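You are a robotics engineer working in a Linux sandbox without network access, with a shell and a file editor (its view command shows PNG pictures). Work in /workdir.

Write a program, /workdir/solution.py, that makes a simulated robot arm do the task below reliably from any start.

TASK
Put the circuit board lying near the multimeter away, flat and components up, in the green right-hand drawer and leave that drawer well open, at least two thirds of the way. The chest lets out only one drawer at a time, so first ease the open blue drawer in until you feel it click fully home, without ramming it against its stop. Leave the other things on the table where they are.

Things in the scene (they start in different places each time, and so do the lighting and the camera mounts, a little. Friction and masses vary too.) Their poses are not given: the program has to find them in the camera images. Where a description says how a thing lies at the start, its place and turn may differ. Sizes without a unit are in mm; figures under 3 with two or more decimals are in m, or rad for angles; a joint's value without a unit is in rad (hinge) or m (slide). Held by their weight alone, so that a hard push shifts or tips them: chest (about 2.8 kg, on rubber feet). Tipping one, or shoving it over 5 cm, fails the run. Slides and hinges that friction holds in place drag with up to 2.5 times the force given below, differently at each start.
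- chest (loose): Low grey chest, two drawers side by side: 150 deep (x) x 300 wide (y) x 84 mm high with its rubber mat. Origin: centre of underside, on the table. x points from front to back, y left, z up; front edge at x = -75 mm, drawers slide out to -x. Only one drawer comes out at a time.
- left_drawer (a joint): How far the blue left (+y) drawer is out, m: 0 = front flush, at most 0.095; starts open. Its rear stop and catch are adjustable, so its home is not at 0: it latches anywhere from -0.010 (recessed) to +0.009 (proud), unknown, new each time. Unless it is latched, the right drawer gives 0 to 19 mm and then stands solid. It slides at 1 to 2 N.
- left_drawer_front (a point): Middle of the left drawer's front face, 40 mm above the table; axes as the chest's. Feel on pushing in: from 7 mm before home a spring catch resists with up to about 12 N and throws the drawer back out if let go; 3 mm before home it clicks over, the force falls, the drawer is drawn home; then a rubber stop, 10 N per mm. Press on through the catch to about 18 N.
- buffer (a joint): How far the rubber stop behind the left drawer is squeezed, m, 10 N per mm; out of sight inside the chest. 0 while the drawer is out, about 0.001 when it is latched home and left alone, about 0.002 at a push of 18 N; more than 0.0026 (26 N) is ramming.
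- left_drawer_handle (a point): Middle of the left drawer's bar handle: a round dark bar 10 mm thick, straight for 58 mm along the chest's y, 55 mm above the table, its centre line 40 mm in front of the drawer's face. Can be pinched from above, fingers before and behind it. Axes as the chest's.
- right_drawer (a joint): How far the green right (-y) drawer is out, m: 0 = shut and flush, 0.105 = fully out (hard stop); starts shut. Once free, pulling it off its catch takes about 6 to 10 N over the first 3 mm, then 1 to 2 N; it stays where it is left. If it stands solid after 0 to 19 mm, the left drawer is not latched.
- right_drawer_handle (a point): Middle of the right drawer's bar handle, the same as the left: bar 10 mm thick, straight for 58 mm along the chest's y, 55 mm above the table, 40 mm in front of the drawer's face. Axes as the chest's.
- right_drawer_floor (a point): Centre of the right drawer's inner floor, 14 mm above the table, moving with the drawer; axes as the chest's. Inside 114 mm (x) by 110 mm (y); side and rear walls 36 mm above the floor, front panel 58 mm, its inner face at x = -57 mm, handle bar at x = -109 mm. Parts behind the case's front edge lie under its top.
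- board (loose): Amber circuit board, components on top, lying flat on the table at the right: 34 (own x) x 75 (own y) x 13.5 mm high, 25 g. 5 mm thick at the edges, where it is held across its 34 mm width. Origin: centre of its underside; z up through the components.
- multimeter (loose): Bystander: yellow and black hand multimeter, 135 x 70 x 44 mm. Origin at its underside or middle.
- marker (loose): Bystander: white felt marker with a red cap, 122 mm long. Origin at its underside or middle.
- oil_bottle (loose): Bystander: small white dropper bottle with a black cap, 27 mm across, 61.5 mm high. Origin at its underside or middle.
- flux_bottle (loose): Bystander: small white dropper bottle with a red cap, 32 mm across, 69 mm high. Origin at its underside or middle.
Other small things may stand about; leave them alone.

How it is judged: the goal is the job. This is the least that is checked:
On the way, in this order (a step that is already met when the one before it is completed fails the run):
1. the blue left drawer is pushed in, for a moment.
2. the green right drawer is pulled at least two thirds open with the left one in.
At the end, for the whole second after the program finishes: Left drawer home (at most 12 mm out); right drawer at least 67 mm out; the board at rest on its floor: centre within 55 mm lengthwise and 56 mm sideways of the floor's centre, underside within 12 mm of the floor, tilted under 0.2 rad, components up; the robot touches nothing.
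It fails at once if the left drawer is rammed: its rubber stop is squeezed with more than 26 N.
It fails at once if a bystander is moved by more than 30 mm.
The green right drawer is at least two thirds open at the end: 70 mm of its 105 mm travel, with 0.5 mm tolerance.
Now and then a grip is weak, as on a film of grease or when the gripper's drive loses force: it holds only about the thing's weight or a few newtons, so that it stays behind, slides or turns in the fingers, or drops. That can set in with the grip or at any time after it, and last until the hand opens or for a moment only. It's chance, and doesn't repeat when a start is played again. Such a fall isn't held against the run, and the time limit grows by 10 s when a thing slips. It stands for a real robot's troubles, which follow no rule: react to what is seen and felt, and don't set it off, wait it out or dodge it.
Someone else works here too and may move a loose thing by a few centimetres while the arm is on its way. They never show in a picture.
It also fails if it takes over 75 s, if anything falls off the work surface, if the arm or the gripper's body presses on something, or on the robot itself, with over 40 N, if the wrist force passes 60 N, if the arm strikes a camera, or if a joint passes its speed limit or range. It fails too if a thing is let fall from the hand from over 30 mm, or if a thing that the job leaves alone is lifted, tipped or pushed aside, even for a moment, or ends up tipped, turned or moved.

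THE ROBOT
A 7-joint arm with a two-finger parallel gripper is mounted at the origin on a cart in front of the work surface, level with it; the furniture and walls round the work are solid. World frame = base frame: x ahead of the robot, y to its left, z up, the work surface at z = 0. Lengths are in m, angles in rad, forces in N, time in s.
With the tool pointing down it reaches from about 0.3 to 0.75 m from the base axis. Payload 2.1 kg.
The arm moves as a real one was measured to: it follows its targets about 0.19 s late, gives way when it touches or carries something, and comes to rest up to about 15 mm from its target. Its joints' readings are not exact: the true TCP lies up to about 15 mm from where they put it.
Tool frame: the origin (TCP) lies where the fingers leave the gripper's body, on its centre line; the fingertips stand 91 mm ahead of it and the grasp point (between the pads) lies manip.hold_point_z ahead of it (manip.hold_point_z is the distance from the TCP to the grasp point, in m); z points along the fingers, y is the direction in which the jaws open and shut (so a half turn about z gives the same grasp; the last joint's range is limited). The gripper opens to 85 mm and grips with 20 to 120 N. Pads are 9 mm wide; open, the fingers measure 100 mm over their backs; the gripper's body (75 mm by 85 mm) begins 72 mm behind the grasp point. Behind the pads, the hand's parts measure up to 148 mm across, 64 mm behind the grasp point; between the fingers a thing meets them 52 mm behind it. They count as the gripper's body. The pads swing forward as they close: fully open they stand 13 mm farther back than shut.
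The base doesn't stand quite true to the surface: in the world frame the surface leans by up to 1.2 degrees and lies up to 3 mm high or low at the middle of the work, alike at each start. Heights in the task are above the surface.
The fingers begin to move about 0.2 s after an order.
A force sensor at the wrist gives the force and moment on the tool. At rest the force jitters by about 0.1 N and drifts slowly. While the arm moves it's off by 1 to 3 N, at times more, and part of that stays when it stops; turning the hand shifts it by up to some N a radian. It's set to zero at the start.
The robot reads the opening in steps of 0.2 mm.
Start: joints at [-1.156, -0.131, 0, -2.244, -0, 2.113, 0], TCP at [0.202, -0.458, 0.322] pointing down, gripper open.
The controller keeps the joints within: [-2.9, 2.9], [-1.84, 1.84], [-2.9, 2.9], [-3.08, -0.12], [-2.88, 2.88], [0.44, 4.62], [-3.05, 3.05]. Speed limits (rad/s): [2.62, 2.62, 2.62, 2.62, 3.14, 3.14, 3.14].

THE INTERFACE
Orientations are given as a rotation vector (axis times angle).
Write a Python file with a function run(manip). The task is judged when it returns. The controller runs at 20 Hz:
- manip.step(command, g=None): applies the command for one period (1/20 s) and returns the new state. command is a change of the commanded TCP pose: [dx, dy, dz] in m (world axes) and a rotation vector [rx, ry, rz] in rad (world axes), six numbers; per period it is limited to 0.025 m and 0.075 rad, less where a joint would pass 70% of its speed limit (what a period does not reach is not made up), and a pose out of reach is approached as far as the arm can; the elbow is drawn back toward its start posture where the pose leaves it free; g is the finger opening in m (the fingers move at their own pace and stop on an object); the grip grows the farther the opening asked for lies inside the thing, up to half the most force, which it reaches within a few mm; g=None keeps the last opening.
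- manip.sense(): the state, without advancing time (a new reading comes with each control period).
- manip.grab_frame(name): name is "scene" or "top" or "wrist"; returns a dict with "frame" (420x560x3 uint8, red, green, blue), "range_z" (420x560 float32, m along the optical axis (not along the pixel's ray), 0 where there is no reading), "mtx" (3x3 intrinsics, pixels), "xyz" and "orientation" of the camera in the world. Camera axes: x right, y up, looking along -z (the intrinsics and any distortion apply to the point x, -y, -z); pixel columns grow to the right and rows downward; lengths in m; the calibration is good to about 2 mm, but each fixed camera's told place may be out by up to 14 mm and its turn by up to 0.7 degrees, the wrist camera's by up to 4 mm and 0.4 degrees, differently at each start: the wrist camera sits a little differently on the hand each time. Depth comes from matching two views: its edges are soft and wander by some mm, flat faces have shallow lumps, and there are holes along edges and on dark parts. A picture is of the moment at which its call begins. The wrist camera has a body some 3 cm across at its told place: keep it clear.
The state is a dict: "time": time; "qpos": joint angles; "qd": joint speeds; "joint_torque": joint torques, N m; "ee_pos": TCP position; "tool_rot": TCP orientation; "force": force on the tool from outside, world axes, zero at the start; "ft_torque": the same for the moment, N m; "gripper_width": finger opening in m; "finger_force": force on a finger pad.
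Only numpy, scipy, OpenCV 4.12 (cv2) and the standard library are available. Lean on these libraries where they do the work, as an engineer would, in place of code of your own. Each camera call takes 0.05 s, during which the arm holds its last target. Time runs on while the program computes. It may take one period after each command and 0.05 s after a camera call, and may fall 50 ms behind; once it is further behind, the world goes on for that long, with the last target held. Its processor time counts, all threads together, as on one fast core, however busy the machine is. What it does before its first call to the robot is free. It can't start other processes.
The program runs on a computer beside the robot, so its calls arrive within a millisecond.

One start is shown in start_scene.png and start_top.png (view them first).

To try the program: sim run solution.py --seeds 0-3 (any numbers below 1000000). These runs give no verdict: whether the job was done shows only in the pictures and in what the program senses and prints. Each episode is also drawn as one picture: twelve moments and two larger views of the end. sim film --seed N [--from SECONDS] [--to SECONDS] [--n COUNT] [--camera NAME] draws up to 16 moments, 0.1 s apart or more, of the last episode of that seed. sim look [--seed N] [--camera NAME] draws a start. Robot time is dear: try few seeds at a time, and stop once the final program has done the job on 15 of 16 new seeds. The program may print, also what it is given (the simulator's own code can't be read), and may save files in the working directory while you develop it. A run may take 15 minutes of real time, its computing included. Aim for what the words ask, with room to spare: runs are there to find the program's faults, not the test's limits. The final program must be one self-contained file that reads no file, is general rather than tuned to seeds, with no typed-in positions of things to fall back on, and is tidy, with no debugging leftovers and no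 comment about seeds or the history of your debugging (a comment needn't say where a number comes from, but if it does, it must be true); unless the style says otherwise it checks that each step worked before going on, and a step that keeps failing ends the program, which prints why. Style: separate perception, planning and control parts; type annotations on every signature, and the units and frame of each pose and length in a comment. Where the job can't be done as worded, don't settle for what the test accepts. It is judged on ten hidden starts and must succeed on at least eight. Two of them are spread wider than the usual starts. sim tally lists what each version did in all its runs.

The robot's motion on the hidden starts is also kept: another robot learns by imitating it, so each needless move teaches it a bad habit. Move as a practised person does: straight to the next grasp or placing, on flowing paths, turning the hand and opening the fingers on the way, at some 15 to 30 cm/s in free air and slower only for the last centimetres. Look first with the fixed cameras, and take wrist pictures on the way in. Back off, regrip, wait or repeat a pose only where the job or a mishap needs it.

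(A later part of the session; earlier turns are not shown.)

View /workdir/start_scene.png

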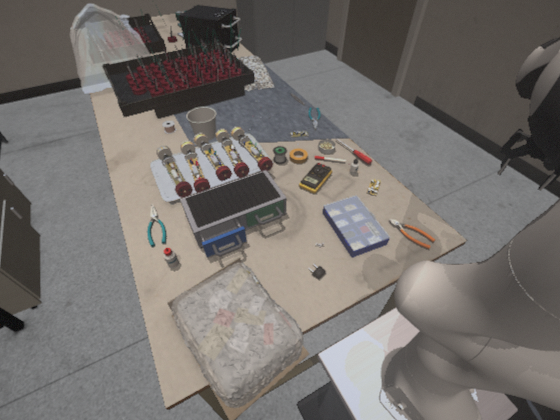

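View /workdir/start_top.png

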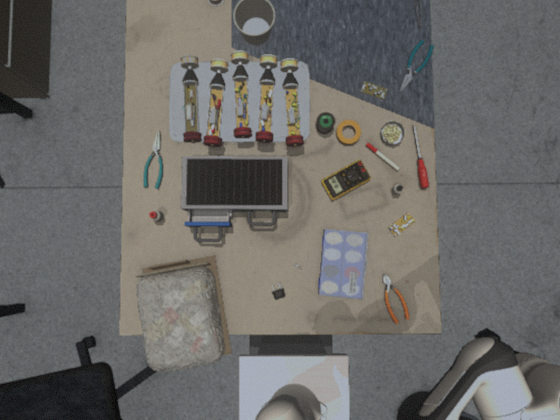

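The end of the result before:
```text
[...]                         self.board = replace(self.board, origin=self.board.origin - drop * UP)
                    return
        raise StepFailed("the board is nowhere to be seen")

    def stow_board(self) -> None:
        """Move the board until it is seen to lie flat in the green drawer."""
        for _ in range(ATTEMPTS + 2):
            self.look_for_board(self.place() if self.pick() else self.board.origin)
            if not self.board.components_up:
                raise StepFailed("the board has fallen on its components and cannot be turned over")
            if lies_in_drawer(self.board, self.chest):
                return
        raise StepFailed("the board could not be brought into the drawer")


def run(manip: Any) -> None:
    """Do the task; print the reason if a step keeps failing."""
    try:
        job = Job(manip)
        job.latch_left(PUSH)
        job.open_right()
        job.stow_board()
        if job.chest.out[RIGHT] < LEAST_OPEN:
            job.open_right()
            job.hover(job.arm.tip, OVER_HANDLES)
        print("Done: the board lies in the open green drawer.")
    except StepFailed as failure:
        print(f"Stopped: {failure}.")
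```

```bash
cd /workdir && time sim run solution.py --seeds 100-103; ls -t pics | head
```

```text
seed 100: ran (21.7 s)
  peaks (forces smoothed over 0.04 s; joint_speed as a share of its limit): {'wrist_N': 13.45, 'joint_speed': 0.5}
  printed:
    Done: the board lies in the open green drawer.
seed 101: ran (21.5 s)
  peaks (forces smoothed over 0.04 s; joint_speed as a share of its limit): {'wrist_N': 15.2, 'joint_speed': 0.29}
  printed:
    Done: the board lies in the open green drawer.
seed 102: ran (21.0 s)
  peaks (forces smoothed over 0.04 s; joint_speed as a share of its limit): {'wrist_N': 15.78, 'joint_speed': 0.27}; upsets: ['board was moved 26 mm at 12.8 s']
  printed:
    Done: the board lies in the open green drawer.
seed 103: ran (21.7 s)
  peaks (forces smoothed over 0.04 s; joint_speed as a share of its limit): {'wrist_N': 14.12, 'joint_speed': 0.51}; upsets: ['board was moved 18 mm at 12.6 s']
  printed:
    Done: the board lies in the open green drawer.
seed 100 drawn, picture: /workdir/pics/film_58_100.png
seed 101 drawn, picture: /workdir/pics/film_58_101.png
seed 102 drawn, picture: /workdir/pics/film_58_102.png
seed 103 drawn, picture: /workdir/pics/film_58_103.png
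4 run
film_58_103.png
film_58_102.png
film_58_101.png
film_58_100.png
film_54_13.png
film_53_16.png
film_53_15.png
film_53_14.png
film_53_13.png
film_49_4.png

real	1m21.878s
user	0m0.045s
sys	0m0.010s
```

View /workdir/pics/film_58_100.png

View /workdir/pics/film_58_101.png

View /workdir/pics/film_58_102.png

View /workdir/pics/film_58_103.png

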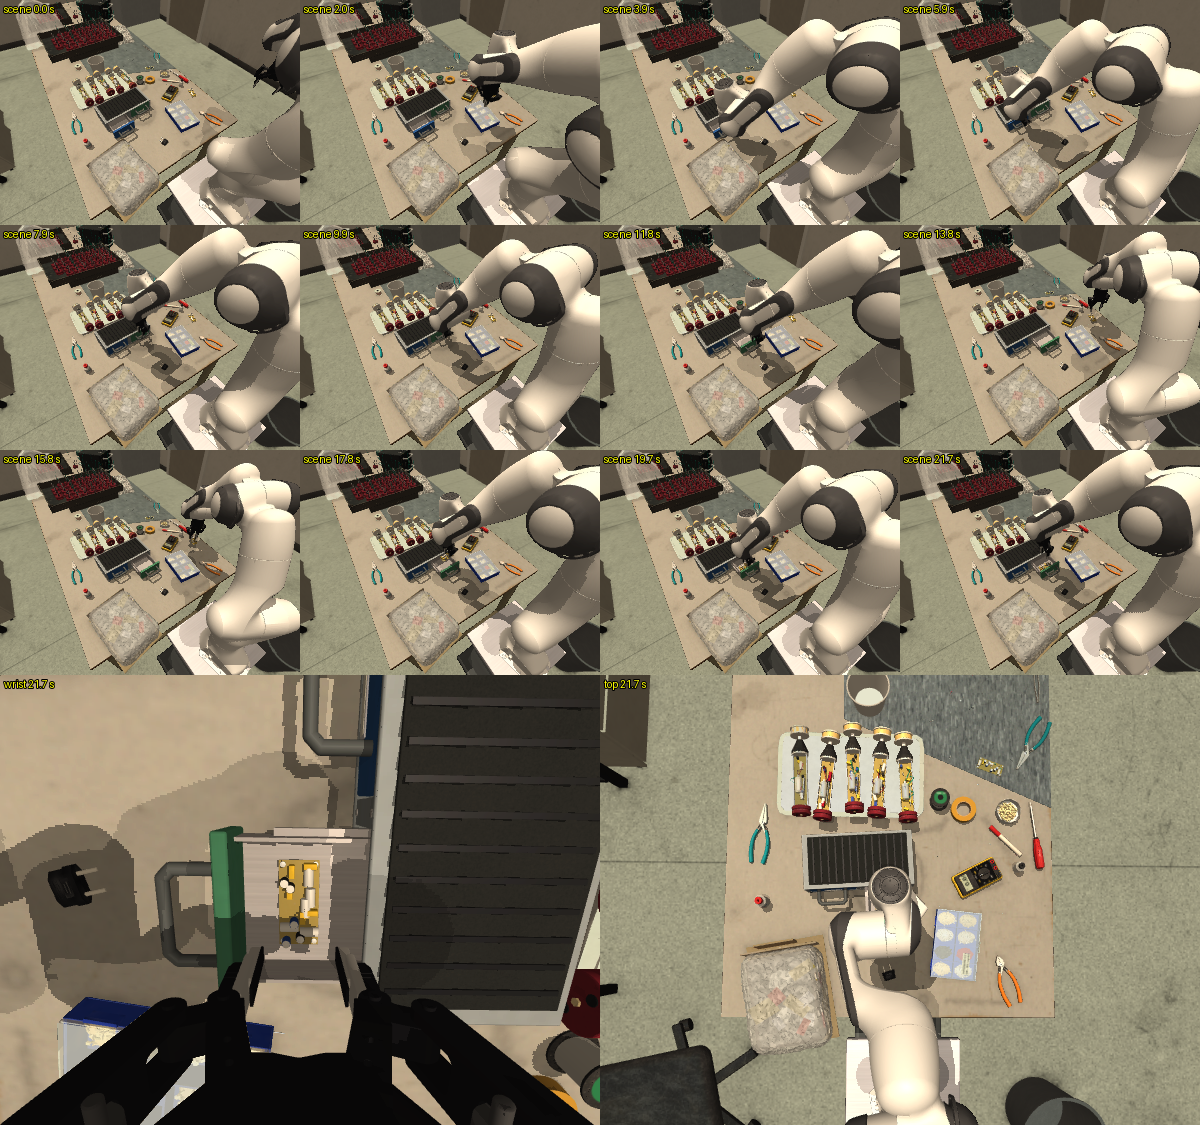

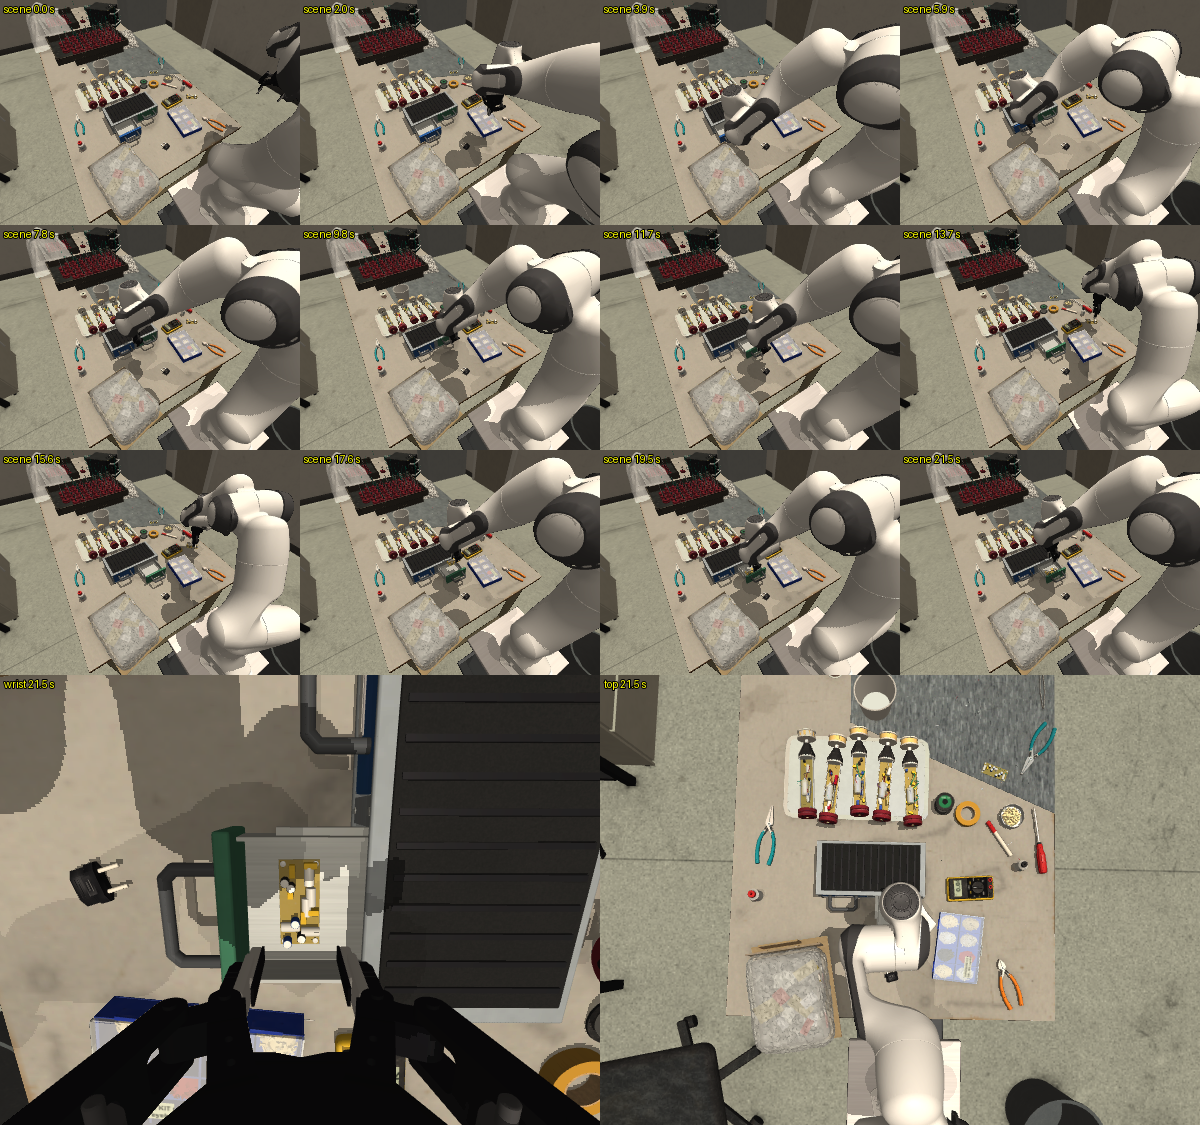

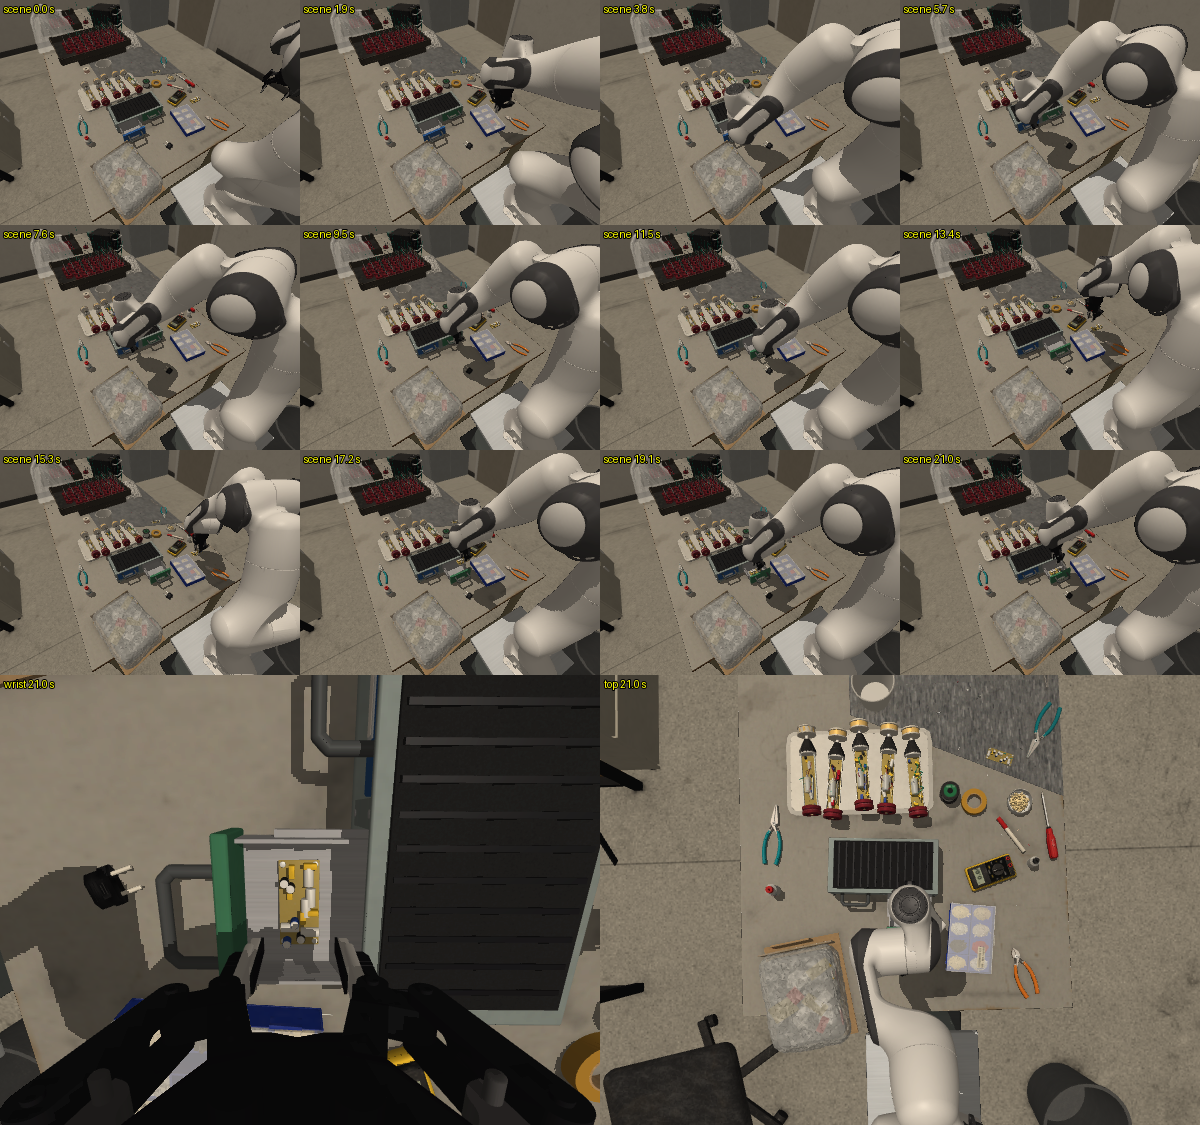

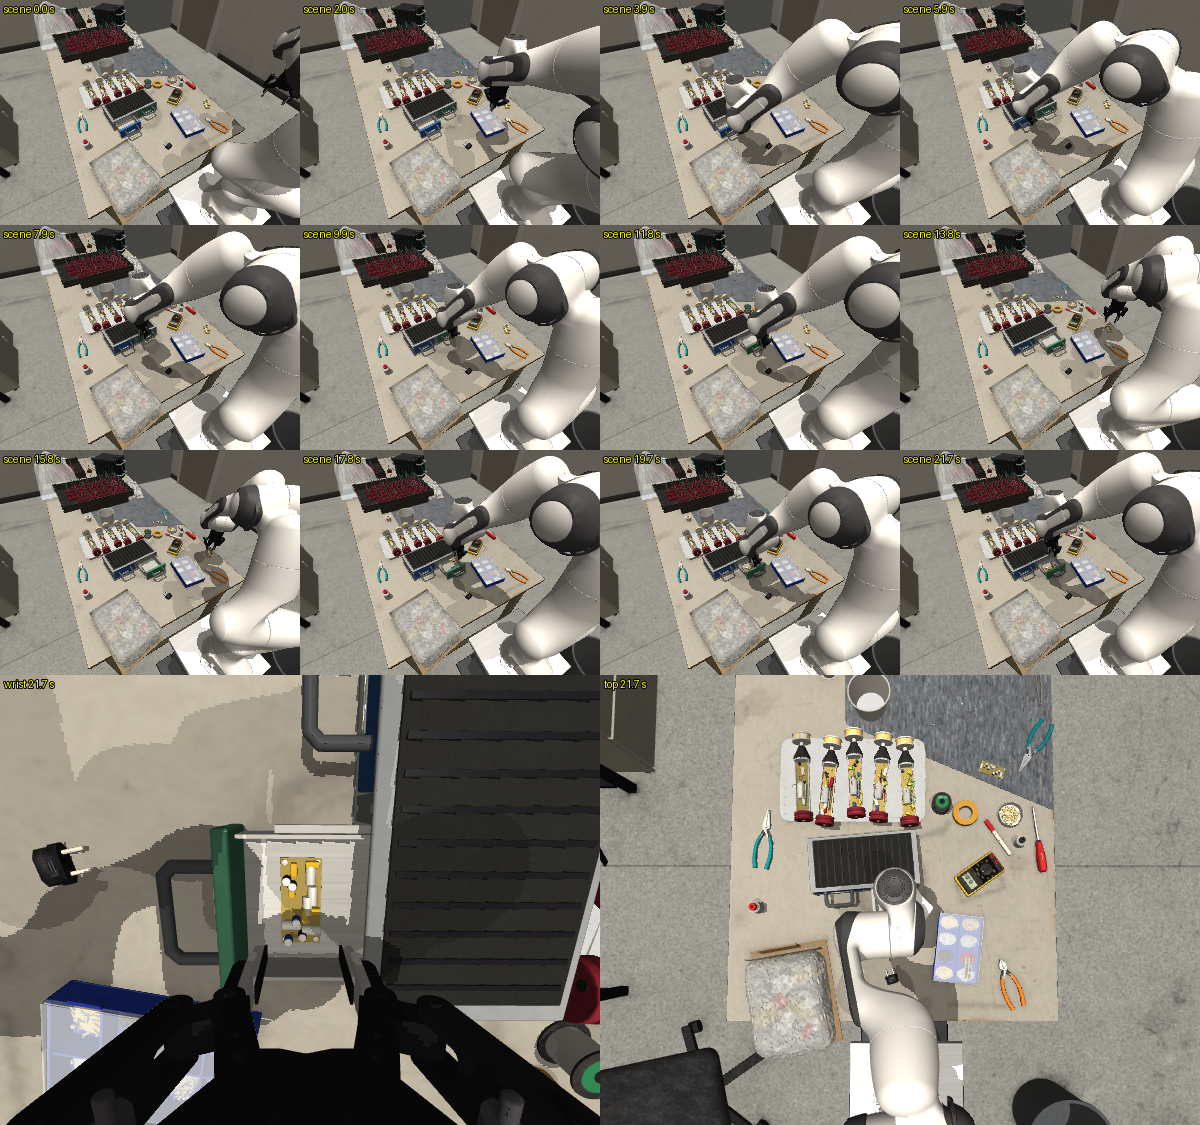

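```bash
cd /workdir && sim run solution.py --seeds 104-107
cat > ends.py <<'E'
import sys,glob,os,cv2,numpy as np
rows=[]
for s in sys.argv[1:]:
    f=max(glob.glob(f'pics/film_*_{s}.png'),key=os.path.getmtime); im=cv2.imread(f)
    a=cv2.resize(im[50:200,60:260],(600,450),interpolation=cv2.INTER_CUBIC); b=cv2.resize(im[500:650,960:1160],(600,450),interpolation=cv2.INTER_CUBIC)
    rows.append(cv2.resize(np.hstack([a,b,im[675:1125]]),None,fx=.75,fy=.75,interpolation=cv2.INTER_AREA))
cv2.imwrite('a.png',np.vstack(rows))
E
python3 ends.py 104 105 106 107
```

View /workdir/a.png

```text
seed 104: ran (21.7 s)
  peaks (forces smoothed over 0.04 s; joint_speed as a share of its limit): {'wrist_N': 13.69, 'joint_speed': 0.3}
  printed:
    Done: the board lies in the open green drawer.
seed 105: ran (22.55 s)
  peaks (forces smoothed over 0.04 s; joint_speed as a share of its limit): {'wrist_N': 13.64, 'joint_speed': 0.54}; upsets: ['board was moved 29 mm at 13.5 s']
  printed:
    Done: the board lies in the open green drawer.
seed 106: ran (21.1 s)
  peaks (forces smoothed over 0.04 s; joint_speed as a share of its limit): {'wrist_N': 13.16, 'joint_speed': 0.28}
  printed:
    Done: the board lies in the open green drawer.
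seed 107: ran (21.3 s)
  peaks (forces smoothed over 0.04 s; joint_speed as a share of its limit): {'wrist_N': 15.22, 'joint_speed': 0.26}
  printed:
    Done: the board lies in the open green drawer.
seed 104 drawn, picture: /workdir/pics/film_62_104.png
seed 105 drawn, picture: /workdir/pics/film_62_105.png
seed 106 drawn, picture: /workdir/pics/film_62_106.png
seed 107 drawn, picture: /workdir/pics/film_62_107.png
4 run
```

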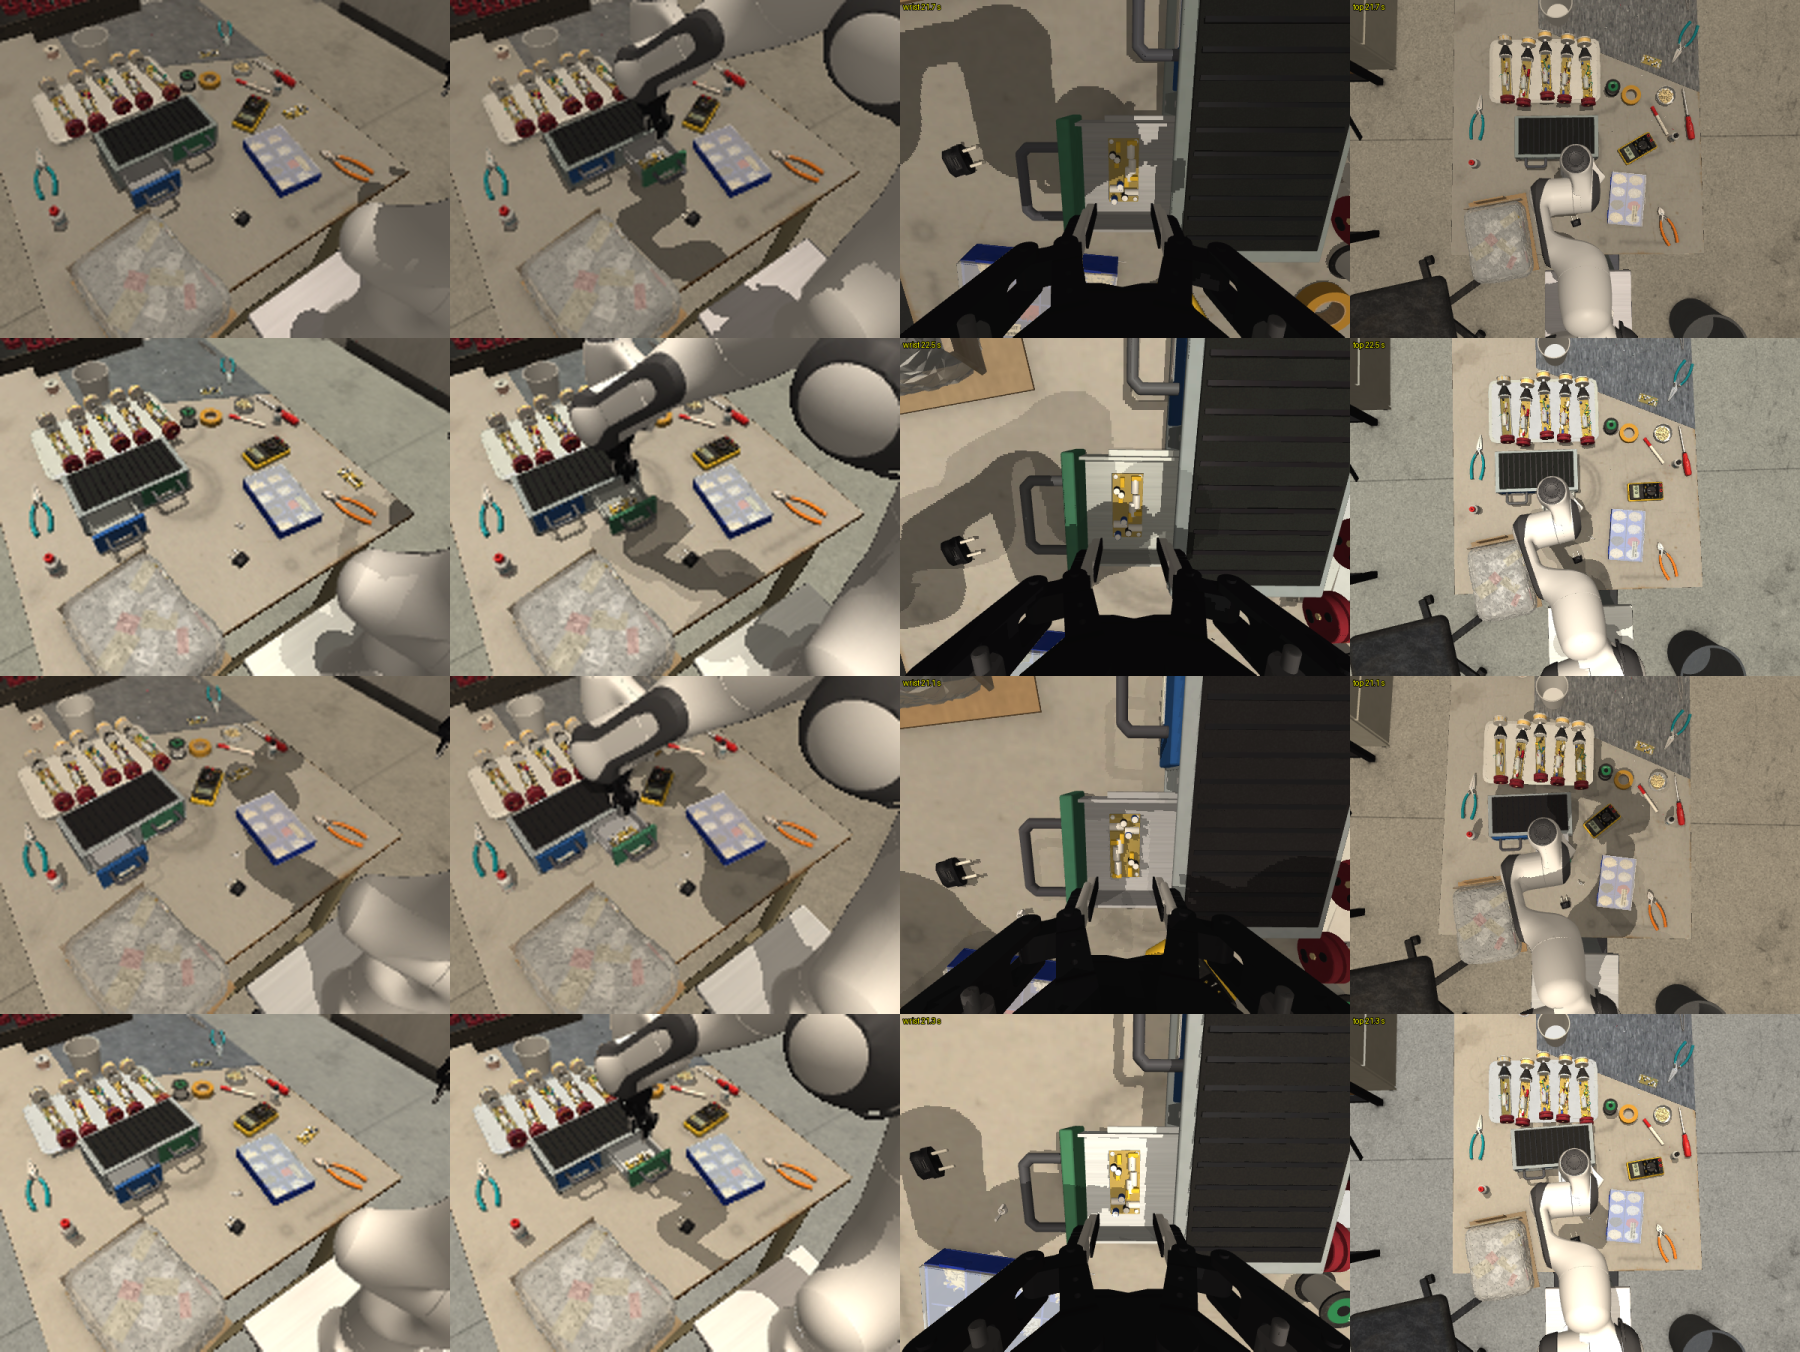

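```bash
cd /workdir && sim run solution.py --seeds 108-111; python3 ends.py 108 109 110 111
```

View /workdir/a.png

```text
seed 108: ran (21.37 s, 0.07 s of it while the program computed)
  peaks (forces smoothed over 0.04 s; joint_speed as a share of its limit): {'wrist_N': 14.65, 'joint_speed': 0.28}; upsets: ['board was moved 27 mm at 12.6 s']
  printed:
    Done: the board lies in the open green drawer.
seed 109: ran (21.5 s, 0.05 s of it while the program computed)
  peaks (forces smoothed over 0.04 s; joint_speed as a share of its limit): {'wrist_N': 13.88, 'joint_speed': 0.41}
  printed:
    Done: the board lies in the open green drawer.
seed 110: ran (22.02 s, 0.07 s of it while the program computed)
  peaks (forces smoothed over 0.04 s; joint_speed as a share of its limit): {'wrist_N': 14.84, 'joint_speed': 0.5}
  printed:
    Done: the board lies in the open green drawer.
seed 111: ran (21.2 s)
  peaks (forces smoothed over 0.04 s; joint_speed as a share of its limit): {'wrist_N': 13.86, 'joint_speed': 0.27}
  printed:
    Done: the board lies in the open green drawer.
seed 108 drawn, picture: /workdir/pics/film_66_108.png
seed 109 drawn, picture: /workdir/pics/film_66_109.png
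seed 110 drawn, picture: /workdir/pics/film_66_110.png
seed 111 drawn, picture: /workdir/pics/film_66_111.png
4 run
```

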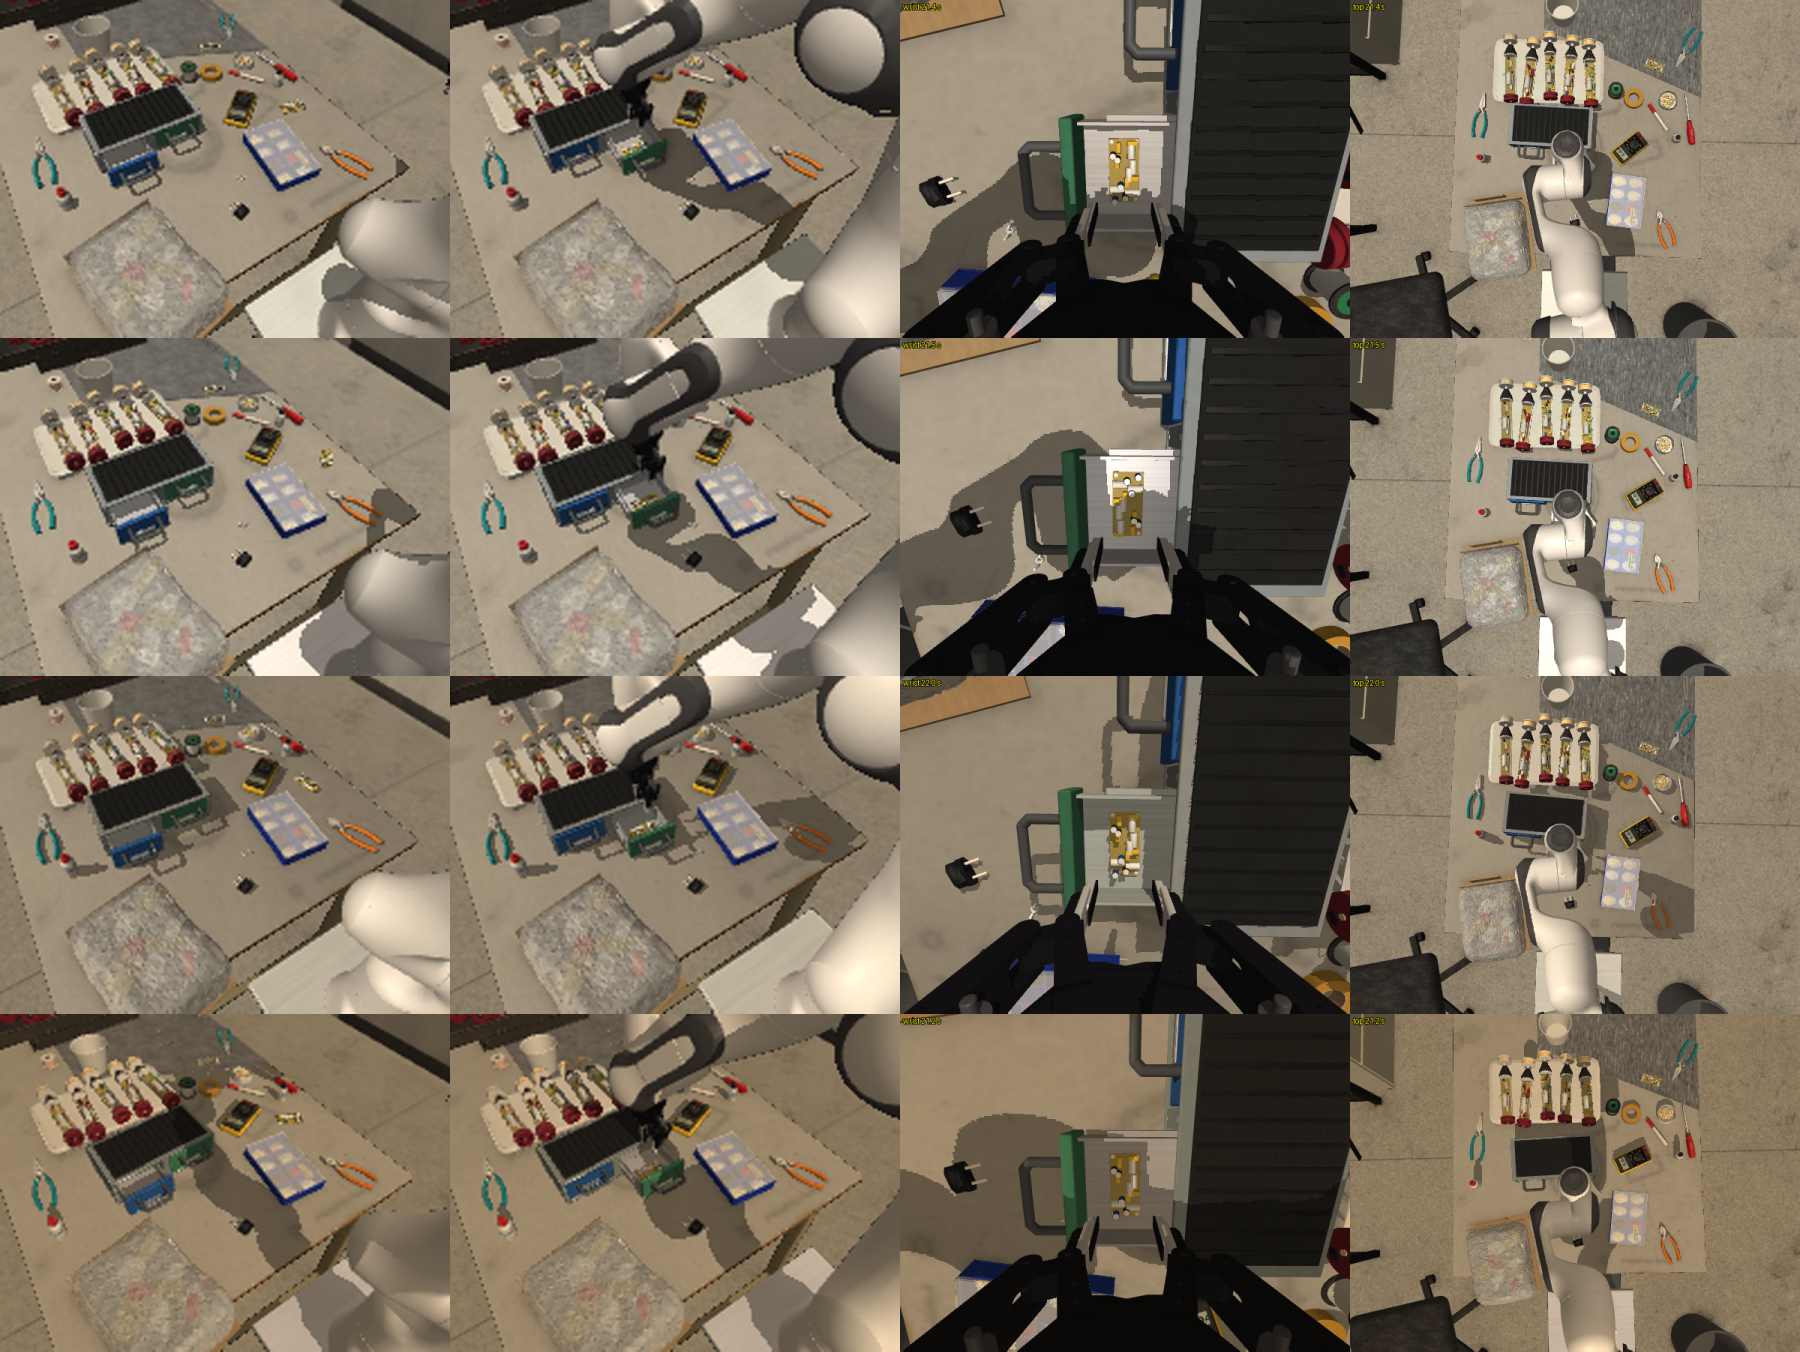

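```bash
cd /workdir && sim run solution.py --seeds 112-115; python3 ends.py 112 113 114 115
```

View /workdir/a.png

```text
seed 112: ran (22.26 s, 0.06 s of it while the program computed)
  peaks (forces smoothed over 0.04 s; joint_speed as a share of its limit): {'wrist_N': 13.3, 'joint_speed': 0.51}
  printed:
    Done: the board lies in the open green drawer.
seed 113: ran (21.0 s)
  peaks (forces smoothed over 0.04 s; joint_speed as a share of its limit): {'wrist_N': 13.64, 'joint_speed': 0.27}
  printed:
    Done: the board lies in the open green drawer.
seed 114: ran (21.85 s)
  peaks (forces smoothed over 0.04 s; joint_speed as a share of its limit): {'wrist_N': 14.62, 'joint_speed': 0.48}
  printed:
    Done: the board lies in the open green drawer.
seed 115: ran (22.05 s)
  peaks (forces smoothed over 0.04 s; joint_speed as a share of its limit): {'wrist_N': 13.67, 'joint_speed': 0.29}
  printed:
    Done: the board lies in the open green drawer.
seed 112 drawn, picture: /workdir/pics/film_70_112.png
seed 113 drawn, picture: /workdir/pics/film_70_113.png
seed 114 drawn, picture: /workdir/pics/film_70_114.png
seed 115 drawn, picture: /workdir/pics/film_70_115.png
4 run
```

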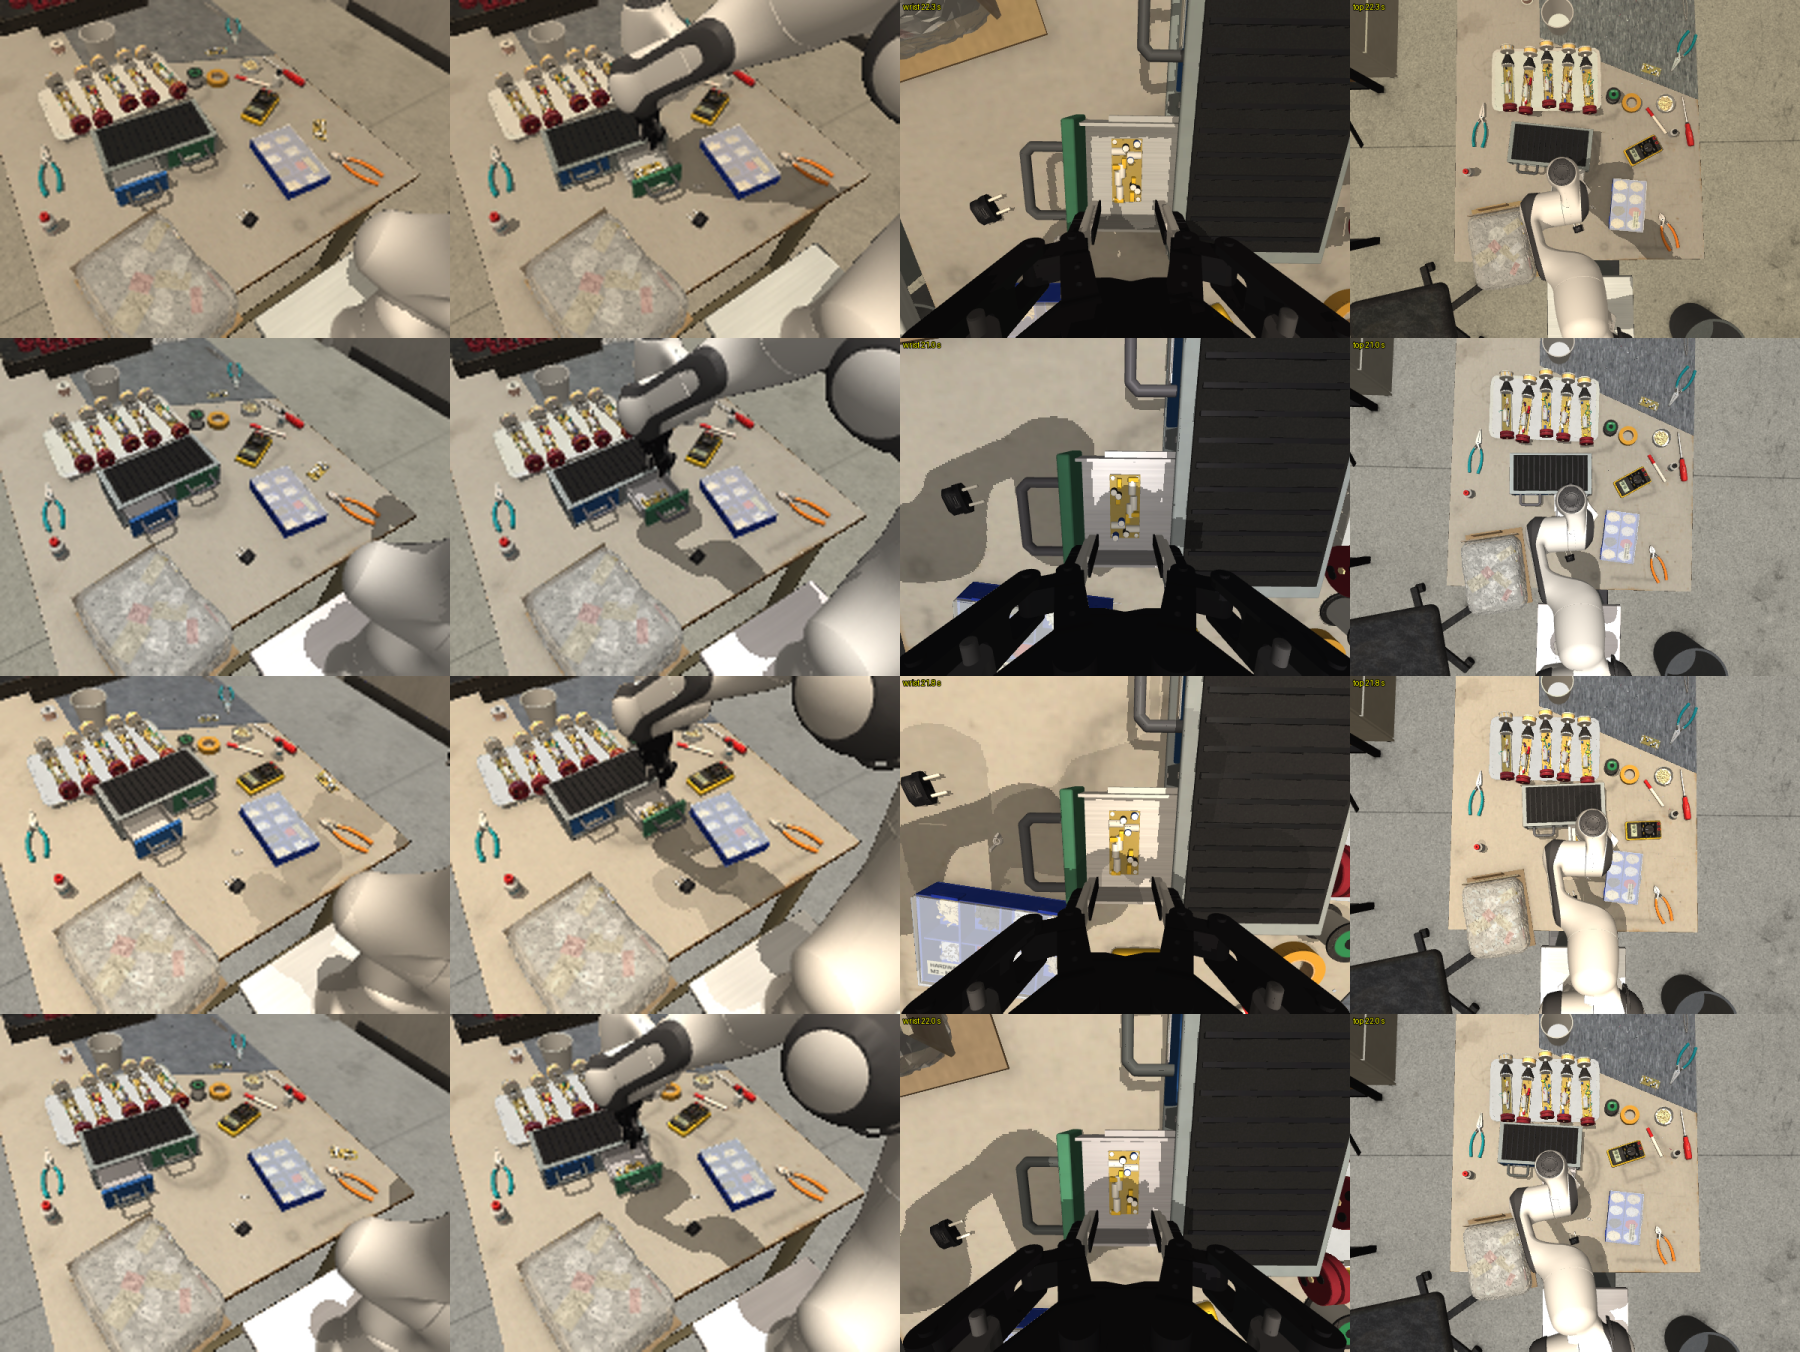

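```bash
cd /workdir && sim tally; grep -niE "seed|debug|todo|open\(|pickle|P_\[|print\(" solution.py; awk '{ if (length>m) m=length } END {print m}' solution.py
python3 - <<'E'
import ast,re
s=open('solution.py').read();t=ast.parse(s)
for f in ast.walk(t):
    if isinstance(f,ast.FunctionDef):
        if f.returns is None or any(a.annotation is None and a.arg!='self' for a in f.args.args): print('untyped',f.name)
        if len(re.findall(r'\b'+f.name+r'\b',s))<2: print('unused',f.name)
for n in set(re.findall(r'\b[A-Z][A-Z_]{2,}\b',s)):
    if len(re.findall(r'\b'+n+r'\b',s))<2: print('once',n)
E
```

```text
versions 1-7: 31 runs
version 8, dev.py: 1 runs, on seeds 0; peak wrist force 16 N, highest fall 0 mm, largest shift of a thing to be left alone 0 mm
version 9, dev.py: 1 runs, on seeds 0; peak wrist force 17 N, highest fall 0 mm, largest shift of a thing to be left alone 0 mm
version 10, dev.py: 4 runs, on seeds 6,12,17,20; peak wrist force 21 N, highest fall 0 mm, largest shift of a thing to be left alone 0 mm
version 11, dev.py: 2 runs, on seeds 6,12; peak wrist force 14 N, highest fall 3 mm, largest shift of a thing to be left alone 0 mm
version 12, dev.py: 4 runs, on seeds 1-4; peak wrist force 14 N, highest fall 50 mm, largest shift of a thing to be left alone 0 mm
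version 13, dev.py: 1 runs, on seeds 4; peak wrist force 13 N, highest fall 61 mm, largest shift of a thing to be left alone 0 mm
version 14, dev.py: 3 runs, on seeds 5-7; peak wrist force 16 N, highest fall 0 mm, largest shift of a thing to be left alone 0 mm
version 15, dev.py: 1 runs, on seeds 8; peak wrist force 15 N, highest fall 0 mm, largest shift of a thing to be left alone 0 mm
version 16, dev.py: 1 runs, on seeds 4; peak wrist force 13 N, highest fall 49 mm, largest shift of a thing to be left alone 4 mm
version 17, dev.py: 4 runs, on seeds 13-16; peak wrist force 26 N, highest fall 51 mm, largest shift of a thing to be left alone 2 mm
version 18, dev.py: 1 runs, on seeds 13; peak wrist force 13 N, highest fall 47 mm, largest shift of a thing to be left alone 1 mm
version 19, solution.py as it stands: 16 runs, on seeds 100-115; peak wrist force 16 N, highest fall 0 mm, largest shift of a thing to be left alone 0 mm
1017:def pull_open(arm: Arm, chest: Chest, bias: Array) -> tuple[Chest, bool]:
1130:            self.chest, locked = pull_open(arm, self.chest, bias)
1224:        print("Done: the board lies in the open green drawer.")
1226:        print(f"Stopped: {failure}.")
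105
once MORPH_CLOSE
once DIST_LABEL_PIXEL
once RANSAC
once MORPH_ELLIPSE
```

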